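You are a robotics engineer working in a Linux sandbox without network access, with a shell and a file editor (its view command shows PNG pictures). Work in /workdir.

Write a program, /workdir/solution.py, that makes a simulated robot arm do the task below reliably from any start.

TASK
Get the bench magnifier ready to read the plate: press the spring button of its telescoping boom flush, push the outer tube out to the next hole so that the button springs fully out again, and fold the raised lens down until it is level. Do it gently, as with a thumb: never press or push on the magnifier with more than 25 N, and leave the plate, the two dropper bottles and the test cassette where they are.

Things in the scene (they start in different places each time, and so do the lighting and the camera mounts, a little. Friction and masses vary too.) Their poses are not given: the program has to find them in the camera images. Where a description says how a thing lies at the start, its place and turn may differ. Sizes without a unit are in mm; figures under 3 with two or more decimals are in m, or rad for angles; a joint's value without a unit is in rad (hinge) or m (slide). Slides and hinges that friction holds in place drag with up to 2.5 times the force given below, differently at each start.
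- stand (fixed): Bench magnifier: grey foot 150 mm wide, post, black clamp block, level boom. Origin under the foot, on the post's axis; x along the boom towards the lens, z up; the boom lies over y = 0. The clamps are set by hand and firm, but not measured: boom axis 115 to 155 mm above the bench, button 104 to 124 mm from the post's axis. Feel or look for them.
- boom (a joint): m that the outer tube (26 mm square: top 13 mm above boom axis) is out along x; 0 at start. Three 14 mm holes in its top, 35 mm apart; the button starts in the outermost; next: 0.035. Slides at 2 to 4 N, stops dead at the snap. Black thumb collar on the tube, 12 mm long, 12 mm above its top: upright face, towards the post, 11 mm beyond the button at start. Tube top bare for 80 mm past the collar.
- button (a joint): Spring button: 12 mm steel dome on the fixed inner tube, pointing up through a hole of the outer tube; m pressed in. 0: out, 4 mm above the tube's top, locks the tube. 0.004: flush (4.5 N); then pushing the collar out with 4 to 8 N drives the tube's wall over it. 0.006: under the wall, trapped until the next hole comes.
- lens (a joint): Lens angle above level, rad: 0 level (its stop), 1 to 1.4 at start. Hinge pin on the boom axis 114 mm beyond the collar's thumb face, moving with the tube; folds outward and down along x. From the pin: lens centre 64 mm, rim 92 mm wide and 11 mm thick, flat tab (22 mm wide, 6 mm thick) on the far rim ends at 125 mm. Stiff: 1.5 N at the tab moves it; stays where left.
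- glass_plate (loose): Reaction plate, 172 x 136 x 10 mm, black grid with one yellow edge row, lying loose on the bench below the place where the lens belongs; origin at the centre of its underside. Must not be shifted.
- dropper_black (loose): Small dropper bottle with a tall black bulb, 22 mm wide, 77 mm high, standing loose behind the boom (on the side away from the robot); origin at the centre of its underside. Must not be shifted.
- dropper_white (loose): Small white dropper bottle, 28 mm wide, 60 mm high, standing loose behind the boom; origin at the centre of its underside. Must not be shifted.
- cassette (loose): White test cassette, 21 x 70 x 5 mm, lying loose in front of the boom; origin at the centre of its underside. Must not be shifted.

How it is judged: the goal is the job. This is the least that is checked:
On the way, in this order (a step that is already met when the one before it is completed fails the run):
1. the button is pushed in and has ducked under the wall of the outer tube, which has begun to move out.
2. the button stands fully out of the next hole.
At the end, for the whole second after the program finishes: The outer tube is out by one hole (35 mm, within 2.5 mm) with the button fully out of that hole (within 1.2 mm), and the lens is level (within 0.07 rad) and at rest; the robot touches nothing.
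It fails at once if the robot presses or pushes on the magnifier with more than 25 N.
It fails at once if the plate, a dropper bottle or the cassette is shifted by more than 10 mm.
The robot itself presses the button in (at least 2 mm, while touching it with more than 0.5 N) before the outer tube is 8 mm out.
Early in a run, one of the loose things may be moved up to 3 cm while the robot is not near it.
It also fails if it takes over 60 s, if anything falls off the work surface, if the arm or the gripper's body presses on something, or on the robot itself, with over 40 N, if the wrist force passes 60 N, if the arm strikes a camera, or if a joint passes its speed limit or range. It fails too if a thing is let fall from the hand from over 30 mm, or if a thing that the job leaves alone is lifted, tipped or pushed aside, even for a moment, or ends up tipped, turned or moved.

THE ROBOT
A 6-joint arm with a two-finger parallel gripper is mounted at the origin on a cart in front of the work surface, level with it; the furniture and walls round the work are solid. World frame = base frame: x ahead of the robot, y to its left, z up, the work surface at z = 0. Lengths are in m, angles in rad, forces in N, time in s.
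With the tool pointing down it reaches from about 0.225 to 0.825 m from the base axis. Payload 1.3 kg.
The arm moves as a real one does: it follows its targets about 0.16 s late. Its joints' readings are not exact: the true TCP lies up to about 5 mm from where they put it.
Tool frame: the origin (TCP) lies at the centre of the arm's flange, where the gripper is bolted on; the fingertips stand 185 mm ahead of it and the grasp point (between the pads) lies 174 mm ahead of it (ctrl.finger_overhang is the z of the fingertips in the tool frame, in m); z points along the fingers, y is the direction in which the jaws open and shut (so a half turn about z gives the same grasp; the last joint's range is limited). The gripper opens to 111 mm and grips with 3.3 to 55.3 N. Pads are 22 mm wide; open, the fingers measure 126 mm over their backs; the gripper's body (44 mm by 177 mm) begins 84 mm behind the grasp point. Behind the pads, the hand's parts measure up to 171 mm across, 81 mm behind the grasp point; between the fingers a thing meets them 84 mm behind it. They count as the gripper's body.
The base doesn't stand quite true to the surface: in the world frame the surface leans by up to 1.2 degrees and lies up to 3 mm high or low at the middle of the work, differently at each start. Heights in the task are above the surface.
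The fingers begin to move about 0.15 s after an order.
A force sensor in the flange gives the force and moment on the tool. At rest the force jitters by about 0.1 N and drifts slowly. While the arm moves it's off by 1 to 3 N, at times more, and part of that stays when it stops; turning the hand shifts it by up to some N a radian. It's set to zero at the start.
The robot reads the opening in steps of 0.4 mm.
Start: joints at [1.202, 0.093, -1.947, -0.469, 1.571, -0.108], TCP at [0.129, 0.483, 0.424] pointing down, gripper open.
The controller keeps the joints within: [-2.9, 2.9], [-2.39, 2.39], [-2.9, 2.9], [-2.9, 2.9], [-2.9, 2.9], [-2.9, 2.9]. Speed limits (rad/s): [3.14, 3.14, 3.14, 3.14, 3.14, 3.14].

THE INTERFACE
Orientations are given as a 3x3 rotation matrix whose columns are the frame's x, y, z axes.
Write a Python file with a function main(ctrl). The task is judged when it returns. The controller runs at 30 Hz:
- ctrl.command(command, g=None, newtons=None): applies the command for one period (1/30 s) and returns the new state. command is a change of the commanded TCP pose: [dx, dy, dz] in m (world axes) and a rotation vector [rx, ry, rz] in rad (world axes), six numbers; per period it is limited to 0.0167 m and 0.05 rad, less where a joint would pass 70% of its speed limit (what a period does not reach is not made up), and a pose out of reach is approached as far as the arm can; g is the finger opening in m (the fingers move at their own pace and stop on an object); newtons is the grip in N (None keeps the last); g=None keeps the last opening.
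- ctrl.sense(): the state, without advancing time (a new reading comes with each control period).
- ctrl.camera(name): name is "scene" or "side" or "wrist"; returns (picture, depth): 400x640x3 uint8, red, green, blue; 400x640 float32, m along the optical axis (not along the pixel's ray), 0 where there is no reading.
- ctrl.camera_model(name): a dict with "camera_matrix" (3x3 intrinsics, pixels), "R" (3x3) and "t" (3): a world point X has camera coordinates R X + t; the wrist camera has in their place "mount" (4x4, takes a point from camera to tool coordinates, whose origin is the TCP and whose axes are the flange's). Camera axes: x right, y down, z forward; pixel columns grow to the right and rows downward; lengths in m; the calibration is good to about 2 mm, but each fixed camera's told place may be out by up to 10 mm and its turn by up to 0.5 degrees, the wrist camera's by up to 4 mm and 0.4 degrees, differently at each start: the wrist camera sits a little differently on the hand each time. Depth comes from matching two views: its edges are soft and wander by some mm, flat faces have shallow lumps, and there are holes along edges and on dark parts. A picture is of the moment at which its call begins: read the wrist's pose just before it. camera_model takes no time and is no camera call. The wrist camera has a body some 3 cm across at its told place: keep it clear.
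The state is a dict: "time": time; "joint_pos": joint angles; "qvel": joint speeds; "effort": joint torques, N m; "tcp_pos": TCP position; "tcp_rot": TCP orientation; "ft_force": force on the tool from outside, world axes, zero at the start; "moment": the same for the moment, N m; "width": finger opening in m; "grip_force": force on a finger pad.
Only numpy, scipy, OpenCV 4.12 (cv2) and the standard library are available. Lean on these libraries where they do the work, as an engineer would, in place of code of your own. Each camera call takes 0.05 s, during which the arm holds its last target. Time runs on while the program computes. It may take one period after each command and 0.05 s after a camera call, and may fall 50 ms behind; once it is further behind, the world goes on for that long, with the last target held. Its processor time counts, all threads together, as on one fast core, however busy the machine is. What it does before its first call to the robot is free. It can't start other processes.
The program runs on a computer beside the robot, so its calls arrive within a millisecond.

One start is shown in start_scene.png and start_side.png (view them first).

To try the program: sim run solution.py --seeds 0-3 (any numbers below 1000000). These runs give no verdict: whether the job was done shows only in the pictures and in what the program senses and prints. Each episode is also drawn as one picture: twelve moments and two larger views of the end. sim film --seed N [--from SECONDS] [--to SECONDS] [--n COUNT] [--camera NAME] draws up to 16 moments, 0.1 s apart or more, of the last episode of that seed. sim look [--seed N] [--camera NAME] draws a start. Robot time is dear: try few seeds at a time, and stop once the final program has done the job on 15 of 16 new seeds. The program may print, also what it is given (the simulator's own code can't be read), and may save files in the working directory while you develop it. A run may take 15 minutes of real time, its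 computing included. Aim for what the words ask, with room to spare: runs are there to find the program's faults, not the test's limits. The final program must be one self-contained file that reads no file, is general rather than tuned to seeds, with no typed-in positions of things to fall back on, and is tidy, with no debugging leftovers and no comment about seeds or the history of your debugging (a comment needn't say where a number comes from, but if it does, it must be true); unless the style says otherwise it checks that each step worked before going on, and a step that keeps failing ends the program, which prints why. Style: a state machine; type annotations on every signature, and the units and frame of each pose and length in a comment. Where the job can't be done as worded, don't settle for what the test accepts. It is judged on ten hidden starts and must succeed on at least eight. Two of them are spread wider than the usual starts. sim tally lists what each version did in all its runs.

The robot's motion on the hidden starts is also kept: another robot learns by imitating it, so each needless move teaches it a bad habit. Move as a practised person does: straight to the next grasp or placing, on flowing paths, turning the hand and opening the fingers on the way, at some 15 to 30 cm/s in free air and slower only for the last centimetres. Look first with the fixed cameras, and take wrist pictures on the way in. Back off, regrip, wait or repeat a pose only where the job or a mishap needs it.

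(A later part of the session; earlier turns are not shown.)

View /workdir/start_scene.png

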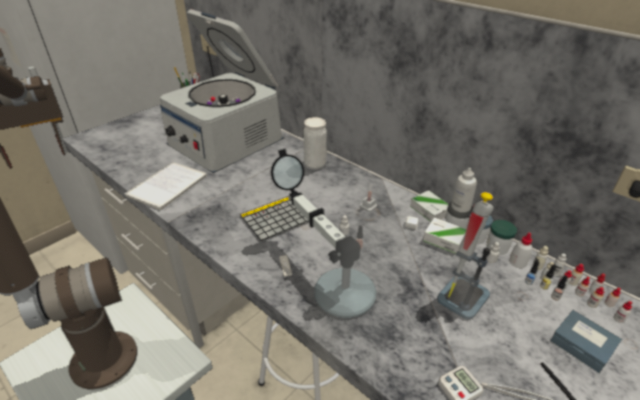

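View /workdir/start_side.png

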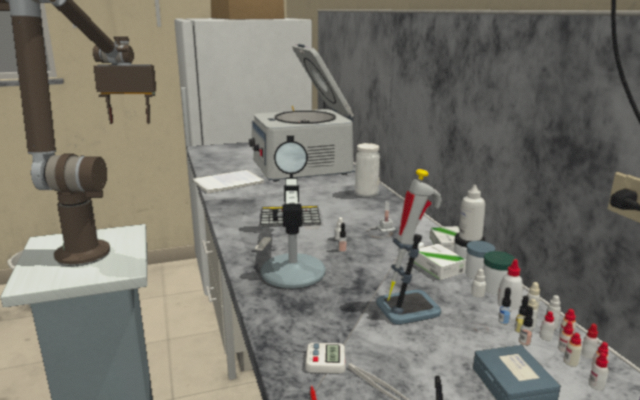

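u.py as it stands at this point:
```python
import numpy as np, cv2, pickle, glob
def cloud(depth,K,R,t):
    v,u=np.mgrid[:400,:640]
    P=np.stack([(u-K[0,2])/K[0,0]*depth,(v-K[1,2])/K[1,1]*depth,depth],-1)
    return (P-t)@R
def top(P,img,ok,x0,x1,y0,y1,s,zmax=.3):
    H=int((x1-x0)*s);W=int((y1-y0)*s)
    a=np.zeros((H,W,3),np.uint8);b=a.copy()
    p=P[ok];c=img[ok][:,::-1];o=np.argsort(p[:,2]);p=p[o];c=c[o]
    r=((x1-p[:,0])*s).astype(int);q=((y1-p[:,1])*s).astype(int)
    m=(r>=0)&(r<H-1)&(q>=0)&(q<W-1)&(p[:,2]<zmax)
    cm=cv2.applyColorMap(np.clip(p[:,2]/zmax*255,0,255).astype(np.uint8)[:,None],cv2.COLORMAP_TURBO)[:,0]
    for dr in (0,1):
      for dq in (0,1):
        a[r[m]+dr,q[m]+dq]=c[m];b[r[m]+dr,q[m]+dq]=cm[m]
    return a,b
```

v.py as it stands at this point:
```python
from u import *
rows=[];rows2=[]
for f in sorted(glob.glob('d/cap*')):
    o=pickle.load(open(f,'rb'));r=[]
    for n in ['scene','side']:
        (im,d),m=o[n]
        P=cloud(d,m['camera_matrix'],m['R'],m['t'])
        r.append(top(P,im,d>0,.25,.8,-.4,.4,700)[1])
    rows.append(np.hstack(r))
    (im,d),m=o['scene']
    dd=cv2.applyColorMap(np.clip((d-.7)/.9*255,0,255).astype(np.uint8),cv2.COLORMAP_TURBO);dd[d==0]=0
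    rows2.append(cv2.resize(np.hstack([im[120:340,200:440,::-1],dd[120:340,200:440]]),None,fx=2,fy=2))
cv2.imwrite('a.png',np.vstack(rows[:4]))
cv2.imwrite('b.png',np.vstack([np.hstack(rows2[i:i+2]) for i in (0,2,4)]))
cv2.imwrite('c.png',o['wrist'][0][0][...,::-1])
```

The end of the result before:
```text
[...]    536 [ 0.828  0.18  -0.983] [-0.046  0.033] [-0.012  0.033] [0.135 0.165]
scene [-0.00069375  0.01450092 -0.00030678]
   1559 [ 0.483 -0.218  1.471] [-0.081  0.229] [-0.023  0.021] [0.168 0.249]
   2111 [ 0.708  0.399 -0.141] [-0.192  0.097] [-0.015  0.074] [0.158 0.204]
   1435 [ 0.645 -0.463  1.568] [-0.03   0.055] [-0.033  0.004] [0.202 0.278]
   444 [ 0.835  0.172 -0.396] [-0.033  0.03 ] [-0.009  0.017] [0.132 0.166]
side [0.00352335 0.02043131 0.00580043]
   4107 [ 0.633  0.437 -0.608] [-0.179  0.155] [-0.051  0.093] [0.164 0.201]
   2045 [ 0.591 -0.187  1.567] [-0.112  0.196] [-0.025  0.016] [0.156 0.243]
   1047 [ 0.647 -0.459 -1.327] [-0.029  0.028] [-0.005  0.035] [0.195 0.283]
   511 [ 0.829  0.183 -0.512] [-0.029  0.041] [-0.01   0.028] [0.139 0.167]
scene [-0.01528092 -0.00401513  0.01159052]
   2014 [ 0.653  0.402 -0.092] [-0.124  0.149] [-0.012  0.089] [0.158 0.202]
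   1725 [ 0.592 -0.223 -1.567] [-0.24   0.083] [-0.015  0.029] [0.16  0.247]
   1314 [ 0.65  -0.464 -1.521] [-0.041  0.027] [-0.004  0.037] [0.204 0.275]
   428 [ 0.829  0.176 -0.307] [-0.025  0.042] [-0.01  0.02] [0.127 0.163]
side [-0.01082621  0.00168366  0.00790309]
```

```bash
cd /workdir; cat > base.py <<'E'
import numpy as np, cv2
from scipy.spatial.transform import Rotation
def cloud(depth,K,R,t,step=1):
    v,u=np.mgrid[:400:step,:640:step]; d=depth[::step,::step]
    ok=d>0
    P=np.stack([(u[ok]-K[0,2])/K[0,0]*d[ok],(v[ok]-K[1,2])/K[1,1]*d[ok],d[ok]],-1)
    return (P-t)@R
def bench(P):
    r=np.hypot(P[:,0],P[:,1])
    Q=P[(r>.3)&(r<.825)&(P[:,0]>.25)&(abs(P[:,2])<.04)][::7]
    A=np.c_[Q[:,:2],np.ones(len(Q))];c=np.array([0,0,np.median(Q[:,2])])
    for tol in (.02,.01,.006,.004):
        m=abs(A@c-Q[:,2])<tol;c=np.linalg.lstsq(A[m],Q[m,2],rcond=None)[0]
    return c
def coarse(P):
    c=bench(P);h=P[:,2]-P[:,:2]@c[:2]-c[2]
    m=(h>.10)&(h<.30)&(np.hypot(P[:,0],P[:,1])<.9)&(P[:,0]>.2)
    Q=P[m];h=h[m]
    o=Q[:,:2].min(0);ij=((Q[:,:2]-o)/.01).astype(int)
    def occ(m):
        G=np.zeros(ij.max(0)+1,np.float32);np.add.at(G,tuple(ij[m].T),1);return np.minimum(G/3,1)
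    mid,high=occ(h<.175),occ(h>.185);tall=np.maximum(mid,high)
    gx,gy=np.mgrid[-19:20,-19:20]*.01;best=(-9,)
    for yaw in np.arange(0,2*np.pi,np.pi/30):
        s=gx*np.cos(yaw)+gy*np.sin(yaw);t=abs(gy*np.cos(yaw)-gx*np.sin(yaw))
        def f(G,k): return cv2.filter2D(G,-1,(k/k.sum()).astype(np.float32),borderType=cv2.BORDER_CONSTANT)
        sc=f(mid,(s>-.13)&(s<.11)&(t<.013))+f(high,(s>.12)&(s<.18)&(t<.035))-2*f(tall,(abs(s)<.08)&(t>.035)&(t<.07))
        k=np.unravel_index(sc.argmax(),sc.shape)
        if sc[k]>best[0]:best=(sc[k],yaw,o+(np.array(k)+.5)*.01)
    sc,yaw,p=best
    u=np.array([np.cos(yaw),np.sin(yaw)])
    for _ in range(2):
        s=(Q[:,:2]-p)@u;t=(Q[:,:2]-p)@[-u[1],u[0]]
        b=(abs(s)<.09)&(abs(t)<.03)&(h<.19)
        ht=np.percentile(h[b],75);b&=h>ht-.012
        k=np.polyfit(s[b],t[b],1);n=np.array([-u[1],u[0]]);p=p+n*k[1];u=u+n*k[0];u/=np.linalg.norm(u)
    s=(Q[:,:2]-p)@u;t=(Q[:,:2]-p)@[-u[1],u[0]]
    l=(s>.07)&(s<.23)&(abs(t)<.03)&(h>ht+.02)&(h<ht+.085)
    vx,vz,s0,z0=cv2.fitLine(np.c_[s[l],h[l]-ht+.013].astype(np.float32),cv2.DIST_HUBER,.003,.01,.01).ravel()
    ang=np.arctan2(vz,vx)%np.pi
    pin=s0-z0/np.tan(ang)+.004
    p=p+u*(pin-.114)
    return sc,np.r_[p,ht+p@c[:2]+c[2]],np.arctan2(u[1],u[0]),ang,ht,c
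E
cat > t.py <<'E'
from base import *
import glob,pickle,time
np.set_printoptions(precision=4,suppress=True)
for f in sorted(glob.glob('d/cap*')):
    o=pickle.load(open(f,'rb'))
    for n in ['scene','side']:
        (im,d),m=o[n];t=time.process_time()
        print(n,*[np.round(x,3) for x in coarse(cloud(d,m['camera_matrix'],m['R'],m['t']))],time.process_time()-t)
E
python3 t.py
cp base.py ex1.py; cat >> ex1.py <<'E'
import pickle,time
def main(ctrl):
    im,d=ctrl.camera('scene');m=ctrl.camera_model('scene')
    sc,p,yaw,ang,ht,c=coarse(cloud(d,m['camera_matrix'],m['R'],m['t']))
    s=ctrl.sense();print(s['time'],s['tcp_pos'],p,yaw,ang)
    u=np.array([np.cos(yaw),np.sin(yaw),0]);z=np.array([0,0,-1.]);Rg=np.c_[u,np.cross(z,u),z]
    pos=s['tcp_pos'].copy();R=Rotation.from_matrix(s['tcp_rot'])
    log=[];pics=[]
    def go(pts,T,shots=()):
        nonlocal pos,R
        pts=[pos.copy()]+pts;R0=R;rv=(Rotation.from_matrix(Rg)*R0.inv()).as_rotvec();N=int(T*30)
        for i in range(1,N+1):
            a=i/N;a=a*a*(3-2*a);q=np.array(pts)
            while len(q)>1:q=q[:-1]*(1-a)+q[1:]*a
            Rn=Rotation.from_rotvec(rv*a)*R0
            s=ctrl.command(np.r_[q[0]-pos,(Rn*R.inv()).as_rotvec()],g=0.,newtons=20);pos=q[0];R=Rn
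            log.append((pos,s))
            if i in shots: pics.append((ctrl.sense(),ctrl.camera('wrist')))
    b=p-.016*u+[0,0,.185]
    go([np.r_[b[:2]-.05*u[:2]-[.1,0],b[2]+.2],b+[0,0,.2],b+[0,0,.09]],3.5,(70,80,90,100))
    go([pos],.7,(20,))
    go([b+[0,0,.05]],1,(15,))
    go([pos],.7,(20,))
    print(pos,ctrl.sense()['tcp_pos'],ctrl.sense()['joint_pos'],Rotation.from_matrix(ctrl.sense()['tcp_rot']@Rg.T).as_rotvec())
    pickle.dump(dict(log=log,pics=pics,m=ctrl.camera_model('wrist'),co=(p,yaw,ang,ht,c)),open('/workdir/d/ex1_%d.pkl'%int(time.time()*1000),'wb'))
E
sim run ex1.py --seeds 0-2
```

```text
scene 1.436 [ 0.503 -0.178  0.123] 1.71 1.149 0.127 [ 0.023  0.002 -0.015] 0.632950382
side 1.495 [ 0.511 -0.188  0.116] 1.697 1.054 0.126 [ 0.022 -0.001 -0.021] 0.43858594500000003
scene 1.74 [ 0.549 -0.07   0.155] 1.563 1.198 0.158 [-0.014  0.005  0.004] 0.4659783780000002
side 1.657 [ 0.548 -0.07   0.153] 1.545 1.225 0.16 [-0.014 -0.002  0.001] 0.44077449700000004
scene 1.402 [ 0.557 -0.078  0.139] 1.754 1.334 0.128 [-0.004  0.019  0.015] 0.45377657299999985
side 1.392 [ 0.558 -0.077  0.131] 1.795 1.247 0.132 [-0.006  0.015  0.004] 0.4285200749999998
scene 1.549 [ 0.632 -0.193  0.143] 1.379 1.281 0.142 [0.007 0.021 0.001] 0.46868168000000043
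side 1.587 [ 0.64  -0.187  0.148] 1.41 1.304 0.142 [0.011 0.021 0.002] 0.4058727790000001
scene 1.613 [ 0.494 -0.154  0.146] 1.493 1.371 0.149 [-0.001  0.015 -0.   ] 0.47431458900000045
side 1.501 [ 0.489 -0.154  0.155] 1.487 1.337 0.15 [0.004 0.02  0.006] 0.4221047589999998
scene 1.764 [ 0.594 -0.146  0.159] 1.597 1.224 0.156 [-0.015 -0.004  0.012] 0.45472598399999953
side 1.592 [ 0.595 -0.146  0.156] 1.545 1.247 0.155 [-0.011  0.002  0.008] 0.3986578990000007
seed 0: ran (7.77 s, 0.17 s of it while the program computed)
  peaks (forces smoothed over 0.04 s; joint_speed as a share of its limit): {'wrist_N': 1.71, 'joint_speed': 0.47}
  printed:
    0.2167 [0.12836424 0.48280775 0.42202847] [ 0.55722246 -0.07734548  0.13922164] 1.750471087596782 1.3389794
    [ 0.56008181 -0.09308791  0.37422164] [ 0.56063098 -0.09288937  0.37579262] [-0.25949636  0.3067588  -1.83624497 -0.5704584   1.58047553 -2.00913395] [ 0.00980425 -0.00078907 -0.00084196]
seed 1: ran (7.77 s, 0.17 s of it while the program computed)
  peaks (forces smoothed over 0.04 s; joint_speed as a share of its limit): {'wrist_N': 1.96, 'joint_speed': 0.46}
  printed:
    0.2167 [0.12896706 0.48370587 0.41254089] [ 0.5489336  -0.07054168  0.15442802] 1.5670921825890551 1.197422
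    [ 0.54887433 -0.08654157  0.38942802] [ 0.54882706 -0.0871533   0.40049875] [-0.25642866  0.24753473 -1.83481299 -0.51302945  1.60161781 -1.82368322] [ 0.02943808 -0.00924918  0.00018514]
seed 2: ran (7.77 s, 0.17 s of it while the program computed)
  peaks (forces smoothed over 0.04 s; joint_speed as a share of its limit): {'wrist_N': 1.8, 'joint_speed': 0.45}
  printed:
    0.2167 [0.12890947 0.4813286  0.41893471] [ 0.63181376 -0.19167129  0.14241988] 1.3759150934032232 1.299782
    [ 0.62871536 -0.20736842  0.37741988] [ 0.6093484  -0.17351649  0.37753529] [-0.36327419  0.44378091 -1.6218598  -0.49233725  1.58708842 -1.74044075] [ 0.01611754 -0.00345581  0.00123102]
seed 0 drawn, picture: /workdir/pics/film_9_0.png
seed 1 drawn, picture: /workdir/pics/film_9_1.png
seed 2 drawn, picture: /workdir/pics/film_9_2.png
3 run
```

```bash
cd /workdir; cat > v.py <<'E'
from u import *
from scipy.spatial.transform import Rotation
np.set_printoptions(precision=4,suppress=True,linewidth=200)
fs=sorted(glob.glob('d/ex1*'));rows=[]
for f in fs:
    o=pickle.load(open(f,'rb'));print(o['co'])
    rows.append(np.hstack([o['pics'][i][1][0][...,::-1] for i in (1,4,6)]))
    for p,s in o['log'][::5]: print('%.2f'%s['time'],p,(s['tcp_pos']-p)*1000,s['tcp_rot'][:2,2],s['ft_force'],s['width'])
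cv2.imwrite('a.png',np.vstack(rows))
im,d=o['pics'][4][1]
dd=cv2.applyColorMap(np.clip((d-.12)/.3*255,0,255).astype(np.uint8),cv2.COLORMAP_TURBO);dd[d==0]=0
cv2.imwrite('b.png',cv2.resize(np.hstack([im[:,200:520,::-1],dd[:,200:520]]),None,fx=3,fy=3,interpolation=cv2.INTER_CUBIC))
E
python3 v.py
```

View /workdir/a.png

View /workdir/b.png

```text
(array([ 0.5572, -0.0773,  0.1392]), np.float64(1.750471087596782), np.float32(1.3389794), np.float64(0.12818384763084223), array([-0.0041,  0.0189,  0.0148]))
0.25 [0.1286 0.4823 0.4221] [-0.2474  0.5352 -0.1012] [-0.0048 -0.0086] [-0.1407 -0.2805 -0.0421] 0.111
0.42 [0.1379 0.4653 0.4249] [-9.4695 15.954   0.1895] [-0.0043 -0.0022] [-0.6465  0.4837 -0.6014] 0.107625
0.58 [0.159  0.4273 0.4311] [-18.6762  33.7414  -1.0361] [-0.0023  0.0056] [-2.8474  1.2796 -1.267 ] 0.083625
0.75 [0.1894 0.3732 0.44  ] [-25.9713  47.9755  -2.6904] [-0.0003  0.0069] [-2.6287 -0.1167  0.7207] 0.057
0.92 [0.2267 0.3088 0.4506] [-31.2396  57.3842  -3.5663] [0.0015 0.0081] [-1.1238 -0.0646 -1.6624] 0.03075
1.08 [0.2682 0.2399 0.4619] [-34.572   61.9533  -3.8558] [0.0044 0.0089] [-1.2838  2.0658  0.5881] 0.004875
1.25 [0.3114 0.1715 0.4728] [-36.2971  62.2616  -3.7473] [0.0077 0.0086] [-1.3008  0.5306  0.8713] 0.000375
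1.42 [0.3542 0.1078 0.4826] [-37.8877  58.3877  -8.1434] [-0.0006  0.0013] [-1.6901  0.7008 -2.2764] 0.000375
1.58 [0.3946 0.0519 0.4904] [-37.8114  51.4351  -3.576 ] [ 0.0081 -0.0068] [-1.4041  1.1957  0.3417] 0.000375
1.75 [0.4313 0.0055 0.4955] [-35.0894  40.9164  -0.7764] [ 0.0067 -0.0064] [-2.0556  1.5243 -0.6808] 0.000375
1.92 [ 0.4633 -0.0306  0.4977] [-31.8334  31.7444   1.8036] [ 0.0033 -0.004 ] [-0.7849  0.3804  0.5377] 0.000375
2.08 [ 0.4903 -0.057   0.4966] [-27.8787  22.6134   4.3715] [-0.0006 -0.0055] [-2.6182  0.1522 -0.0784] 0.000375
2.25 [ 0.512  -0.0748  0.4924] [-23.5154  14.6118   7.3418] [-0.0011 -0.0046] [-2.4788  0.1194  0.9628] 0.000375
2.42 [ 0.5288 -0.0856  0.4852] [-19.1836   8.0502   9.9429] [-0.0016 -0.0037] [-2.8483  0.4165  0.1603] 0.000375
2.63 [ 0.5411 -0.0912  0.4757] [-9.6218  1.9676  8.9423] [0.0001 0.002 ] [-2.7475 -0.1864  0.0241] 0.000375
2.80 [ 0.5495 -0.0935  0.4644] [-7.6108  1.982  11.8706] [0.0013 0.005 ] [-3.1274 -0.031  -0.3055] 0.000375
3.02 [ 0.5549 -0.094   0.4523] [-2.0989  1.3502 10.3481] [0.0031 0.0067] [-4.2003 -0.9869  0.5078] 0.000375
3.18 [ 0.5579 -0.0937  0.4403] [-0.785   1.3045 15.4885] [0.0092 0.0059] [-4.2478 -0.464   0.5181] 0.000375
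3.40 [ 0.5594 -0.0934  0.4295] [0.4155 1.6627 8.747 ] [0.0035 0.0146] [-4.9528 -0.1893  0.5502] 0.000375
3.57 [ 0.56   -0.0931  0.4209] [0.4813 1.2177 9.3581] [0.0025 0.0096] [-4.6354 -0.6919  0.4074] 0.000375
3.78 [ 0.5601 -0.0931  0.4156] [0.6647 0.9989 4.6497] [0.0004 0.0098] [-4.551  -0.4502  0.4971] 0.000375
3.95 [ 0.5601 -0.0931  0.4142] [0.6317 0.647  2.9132] [0.001  0.0097] [-4.9679  0.2154  0.2189] 0.000375
4.12 [ 0.5601 -0.0931  0.4142] [0.5695 0.2629 1.8577] [0.001  0.0096] [-4.7134  0.2358  0.4068] 0.000375
4.28 [ 0.5601 -0.0931  0.4142] [0.5385 0.1777 1.7031] [0.001  0.0096] [-4.6115  0.4315  0.1871] 0.000375
4.45 [ 0.5601 -0.0931  0.4142] [0.5455 0.1834 1.6074] [0.0009 0.0097] [-4.6918  0.5075  0.1902] 0.000375
4.67 [ 0.5601 -0.0931  0.4142] [0.5328 0.1818 1.5452] [0.0007 0.0098] [-4.7512  0.1862  0.1224] 0.000375
4.83 [ 0.5601 -0.0931  0.4113] [0.5668 0.2139 4.2676] [0.0013 0.0097] [-4.7228  0.231   0.3228] 0.000375
5.00 [ 0.5601 -0.0931  0.4039] [0.5649 0.1827 7.7922] [0.0011 0.0096] [-4.7035 -0.2548  0.2996] 0.000375
5.17 [ 0.5601 -0.0931  0.3942] [0.5623 0.1946 9.6913] [0.0006 0.0098] [-5.399  -1.2693  0.2186] 0.000375
5.38 [ 0.5601 -0.0931  0.3846] [0.624  0.1862 9.5196] [0.0016 0.0095] [-4.6144  0.5123  0.9175] 0.000375
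5.55 [ 0.5601 -0.0931  0.3772] [0.5561 0.1829 7.8834] [0.0003 0.0099] [-4.6163  0.3638  1.0499] 0.000375
5.72 [ 0.5601 -0.0931  0.3742] [0.5444 0.193  4.1704] [0.0001 0.01  ] [-4.1071 -0.5972  0.2135] 0.000375
5.88 [ 0.5601 -0.0931  0.3742] [0.5607 0.2033 1.957 ] [0.0007 0.0098] [-4.4721  0.1359  0.3867] 0.000375
6.05 [ 0.5601 -0.0931  0.3742] [0.562  0.2021 1.7598] [0.0011 0.0097] [-4.6222  0.1181  0.3055] 0.000375
6.22 [ 0.5601 -0.0931  0.3742] [0.5587 0.2181 1.6831] [0.001  0.0097] [-4.5358  0.0864  0.1458] 0.000375
6.38 [ 0.5601 -0.0931  0.3742] [0.5425 0.1971 1.6551] [0.0009 0.0097] [-4.4226  0.269   0.0366] 0.000375
(array([ 0.5489, -0.0705,  0.1544]), np.float64(1.5670921825890551), np.float32(1.197422), np.float64(0.15805069292799373), array([-0.0141,  0.0042,  0.0044]))
0.25 [0.1292 0.4832 0.4126] [-0.2017  0.4248 -0.676 ] [-0.0167 -0.0278] [-0.1561 -0.1644 -2.7206] 0.111
0.42 [0.1379 0.4664 0.4161] [-6.8055 15.0523 -2.0687] [-0.0144 -0.0237] [-0.5786  1.5687 -1.2566] 0.107625
0.58 [0.1577 0.4286 0.4238] [-15.9504  32.3399   1.2991] [-0.0057 -0.0057] [-0.0448  2.6469 -0.3471] 0.083625
0.75 [0.1864 0.375  0.4349] [-23.3676  46.282   -0.3737] [-0.005  -0.0032] [ 0.0423  1.5033 -3.2625] 0.057
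0.92 [0.2217 0.3111 0.448 ] [-28.5673  55.5743  -1.3704] [-0.0038 -0.0006] [-1.4046  0.9936 -1.5797] 0.03075
1.08 [0.2612 0.2428 0.4621] [-31.8877  59.9794  -1.7613] [-0.0019  0.0017] [-1.4183  0.6535 -0.0012] 0.004875
1.25 [0.3025 0.1749 0.4759] [-33.8433  59.9544  -1.9164] [-0.0001  0.0038] [0.3582 0.5865 0.4274] 0.000375
1.42 [0.3436 0.1118 0.4883] [-35.1456  56.0856  -5.8961] [-0.0079 -0.0025] [ 1.5379  0.633  -1.1681] 0.000375
1.58 [0.3827 0.0564 0.4984] [-35.7596  48.5978  -1.2723] [-0.0005 -0.0036] [-0.2555  1.8878 -2.2334] 0.000375
1.75 [0.4186 0.0105 0.5056] [-33.6172  37.751    1.6005] [-0.0015 -0.0033] [-0.1436 -0.4709 -1.584 ] 0.000375
1.92 [ 0.4502 -0.0252  0.5094] [-30.8804  28.7055   4.6676] [-0.0026  0.0009] [0.6134 0.3584 0.3294] 0.000375
2.08 [ 0.4771 -0.0513  0.5096] [-27.3543  19.6248   7.4886] [-0.0053  0.0043] [ 1.4974  1.7152 -0.9413] 0.000375
2.25 [ 0.499  -0.0688  0.5062] [-23.4459  11.5152  10.1198] [-0.0077  0.0075] [ 2.1172  1.3525 -1.3867] 0.000375
2.42 [ 0.5161 -0.0793  0.4997] [-19.4073   4.9646  13.0454] [-0.0072  0.01  ] [ 0.6948 -0.1696  0.0637] 0.000375
2.63 [ 0.5288 -0.0849  0.4905] [-10.0714  -0.3615  14.7352] [0.     0.0168] [ 1.2875  0.7747 -0.3036] 0.000375
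2.80 [ 0.5376 -0.0871  0.4794] [-8.5875 -0.6327 19.8372] [0.0055 0.0199] [0.6236 0.8436 0.0732] 0.000375
3.02 [ 0.5433 -0.0875  0.4674] [-3.3306 -2.4926 19.8854] [0.0106 0.0227] [ 1.3689  0.789  -0.7211] 0.000375
3.18 [ 0.5466 -0.0872  0.4555] [-2.1717 -1.927  24.5722] [0.0158 0.0233] [ 0.9028  0.8224 -0.4186] 0.000375
3.40 [ 0.5482 -0.0868  0.4447] [-0.6854 -1.0015 18.1241] [0.0096 0.0268] [ 1.2457  0.4616 -0.5293] 0.000375
3.57 [ 0.5487 -0.0866  0.4361] [-0.3944 -0.7332 18.7971] [0.0103 0.0276] [ 0.8129  0.9391 -1.3191] 0.000375
3.78 [ 0.5489 -0.0865  0.4308] [-0.0871 -0.5905 14.1369] [0.0088 0.029 ] [ 1.2959  1.7671 -1.1014] 0.000375
3.95 [ 0.5489 -0.0865  0.4294] [-0.0208 -0.5873 12.45  ] [0.0095 0.0292] [ 0.9593  1.026  -0.9626] 0.000375
4.12 [ 0.5489 -0.0865  0.4294] [-0.0285 -0.5636 11.3243] [0.0094 0.0293] [ 1.0636  1.3845 -0.7849] 0.000375
4.28 [ 0.5489 -0.0865  0.4294] [-0.0543 -0.5742 11.1826] [0.0094 0.0293] [ 0.9259  1.3632 -1.0947] 0.000375
4.45 [ 0.5489 -0.0865  0.4294] [-0.0431 -0.5865 11.0982] [0.0092 0.0293] [ 0.7266  1.2177 -1.0193] 0.000375
4.67 [ 0.5489 -0.0865  0.4294] [-0.0538 -0.5965 11.1114] [0.0093 0.0294] [ 0.7606  1.1548 -1.0191] 0.000375
4.83 [ 0.5489 -0.0865  0.4265] [-0.0512 -0.6    13.7161] [0.0096 0.0293] [ 1.03    1.3085 -0.4584] 0.000375
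5.00 [ 0.5489 -0.0865  0.4191] [-0.0334 -0.5875 17.3   ] [0.0096 0.0292] [ 0.6591  0.436  -0.1872] 0.000375
5.17 [ 0.5489 -0.0865  0.4094] [-0.0104 -0.6072 19.1712] [0.0091 0.0294] [ 1.0812  1.2058 -0.1279] 0.000375
5.38 [ 0.5489 -0.0865  0.3998] [ 0.04   -0.6152 18.9676] [0.01   0.0292] [ 0.9885  0.7533 -0.6788] 0.000375
5.55 [ 0.5489 -0.0865  0.3924] [-0.0245 -0.623  17.3458] [0.0086 0.0295] [ 1.8023  0.9907 -0.5514] 0.000375
5.72 [ 0.5489 -0.0865  0.3894] [-0.0477 -0.5997 13.6911] [0.0086 0.0296] [ 0.7886  0.9579 -1.2384] 0.000375
5.88 [ 0.5489 -0.0865  0.3894] [-0.0331 -0.5935 11.4267] [0.0091 0.0294] [ 0.9798  0.9712 -0.7696] 0.000375
6.05 [ 0.5489 -0.0865  0.3894] [-0.0433 -0.5993 11.2215] [0.0094 0.0293] [ 0.9285  1.1143 -0.5509] 0.000375
6.22 [ 0.5489 -0.0865  0.3894] [-0.0476 -0.5872 11.1591] [0.0094 0.0293] [ 0.7327  1.1074 -0.5872] 0.000375
6.38 [ 0.5489 -0.0865  0.3894] [-0.0537 -0.5777 11.1107] [0.0093 0.0293] [ 0.5251  1.1515 -0.7331] 0.000375
(array([ 0.6318, -0.1917,  0.1424]), np.float64(1.3759150934032232), np.float32(1.299782), np.float64(0.14127647340382937), array([0.0075, 0.0211, 0.0005]))
0.25 [0.1292 0.4807 0.419 ] [-0.344   0.5879 -0.04  ] [-0.0043 -0.0158] [ 0.0651 -0.3906 -0.0577] 0.111
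0.42 [0.1399 0.4607 0.422 ] [-10.9137  18.24    -0.3228] [-0.0075 -0.0089] [ 0.2411  0.5887 -0.8578] 0.107625
0.58 [0.164  0.4157 0.4286] [-22.4303  39.9931  -1.1719] [-0.0051  0.0001] [1.0522 0.8487 0.0108] 0.083625
0.75 [0.1989 0.3519 0.438 ] [-31.2393  57.1768  -2.9371] [-0.0049  0.0019] [ 0.0983  0.0257 -0.7815] 0.057
0.92 [0.2417 0.2757 0.4493] [-37.4239  69.0805  -3.862 ] [-0.0028  0.0042] [-0.0167 -0.9993  0.1866] 0.03075
1.08 [0.2894 0.1941 0.4612] [-44.6985  80.3262  -5.2399] [-0.0002  0.0059] [ 0.2689 -1.3383 -0.4914] 0.004875
1.25 [0.3392 0.1129 0.4729] [-53.1464  90.9496  -7.7892] [0.0008 0.0059] [ 0.0958 -0.6328 -0.0591] 0.000375
1.42 [0.3885 0.0371 0.4834] [-61.3979  97.0055 -10.5844] [-0.0015  0.0027] [ 1.0357 -1.4974 -3.0424] 0.000375
1.58 [ 0.4352 -0.0297  0.4917] [-63.4921  95.9754  -8.3274] [0.0003 0.0051] [-0.3118  1.5041 -0.2508] 0.000375
1.75 [ 0.4778 -0.0853  0.4974] [-60.8795  87.5263  -5.5669] [-0.0013 -0.0012] [ 0.0163 -1.5344 -0.6465] 0.000375
1.92 [ 0.515  -0.1289  0.5   ] [-56.9489  73.9443  -2.3214] [-0.0017 -0.0015] [-1.0703 -0.6452  1.5845] 0.000375
2.08 [ 0.5465 -0.161   0.4992] [-52.2549  62.9164   0.7508] [-0.0024  0.0002] [ 0.5368 -0.0746 -0.0692] 0.000375
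2.25 [ 0.572  -0.1828  0.4952] [-47.2481  53.1585   3.6597] [-0.0029  0.0014] [-1.0914 -0.724   0.3344] 0.000375
2.42 [ 0.5917 -0.1964  0.4882] [-42.2433  45.3493   6.2535] [-0.0033  0.0028] [-0.9305  0.3082  0.3342] 0.000375
2.63 [ 0.6061 -0.2038  0.4788] [-32.9636  37.0418   5.1421] [-0.0069  0.0075] [ 0.8577 -1.3033 -0.0348] 0.000375
2.80 [ 0.6161 -0.2071  0.4675] [-30.1232  36.38    10.1867] [0.0005 0.0095] [-0.499  -0.2677 -0.5041] 0.000375
3.02 [ 0.6225 -0.208   0.4554] [-23.0182  36.9143   6.7633] [0.0002 0.0131] [ 0.4491 -0.622   0.0517] 0.000375
3.18 [ 0.6262 -0.2079  0.4435] [-21.868   34.6498  11.6986] [0.006  0.0128] [ 0.4193 -0.5278  0.6451] 0.000375
3.40 [ 0.6279 -0.2076  0.4327] [-19.7417  33.1189   8.6764] [0.0063 0.0122] [ 0.4523 -0.0677 -0.1232] 0.000375
3.57 [ 0.6286 -0.2074  0.4241] [-19.7778  32.7937   8.6007] [0.0059 0.0135] [0.1572 0.478  0.6754] 0.000375
3.78 [ 0.6287 -0.2074  0.4188] [-19.5233  33.1326   3.3558] [0.0032 0.0151] [-0.3538  0.4124  0.56  ] 0.000375
3.95 [ 0.6287 -0.2074  0.4174] [-19.39    33.5904   1.5315] [0.0036 0.0155] [0.2823 0.0239 0.6375] 0.000375
4.12 [ 0.6287 -0.2074  0.4174] [-19.3669  33.7688   0.3587] [0.0036 0.0159] [ 0.4346 -0.5008  0.4578] 0.000375
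4.28 [ 0.6287 -0.2074  0.4174] [-19.3765  33.7888   0.2236] [0.0036 0.0159] [ 0.6255 -0.3036  0.6869] 0.000375
4.45 [ 0.6287 -0.2074  0.4174] [-19.3729  33.8271   0.148 ] [0.0035 0.016 ] [ 0.73   -0.2148  0.7604] 0.000375
4.67 [ 0.6287 -0.2074  0.4174] [-19.3715  33.8353   0.0605] [0.0034 0.0162] [ 0.8064 -0.1794  0.7952] 0.000375
4.83 [ 0.6287 -0.2074  0.4145] [-19.3583  33.8262   2.7202] [0.0037 0.016 ] [ 1.0543 -0.0061  0.9006] 0.000375
5.00 [ 0.6287 -0.2074  0.407 ] [-19.3556  33.831    6.3178] [0.0037 0.0159] [-0.0709  0.106  -0.832 ] 0.000375
5.17 [ 0.6287 -0.2074  0.3974] [-19.3568  33.8198   8.1761] [0.0033 0.0162] [-0.0119 -0.4277 -0.0476] 0.000375
5.38 [ 0.6287 -0.2074  0.3878] [-19.3055  33.7905   7.9477] [0.004  0.0159] [-0.3065  0.2544 -0.1035] 0.000375
5.55 [ 0.6287 -0.2074  0.3804] [-19.3772  33.8002   6.3598] [0.0029 0.0163] [-0.3154 -0.1859  0.2697] 0.000375
5.72 [ 0.6287 -0.2074  0.3774] [-19.3685  33.802    2.6362] [0.0027 0.0163] [ 0.4815 -0.5947  0.4861] 0.000375
5.88 [ 0.6287 -0.2074  0.3774] [-19.3496  33.8343   0.4429] [0.0033 0.0162] [ 0.1791 -0.5146  0.5028] 0.000375
6.05 [ 0.6287 -0.2074  0.3774] [-19.3581  33.8005   0.2194] [0.0036 0.016 ] [-0.3684  0.0236  0.665 ] 0.000375
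6.22 [ 0.6287 -0.2074  0.3774] [-19.3551  33.8126   0.1573] [0.0035 0.016 ] [ 0.0919 -0.1552  0.5289] 0.000375
6.38 [ 0.6287 -0.2074  0.3774] [-19.3509  33.8285   0.1155] [0.0035 0.0161] [ 0.1188 -0.1739  0.5228] 0.000375
```

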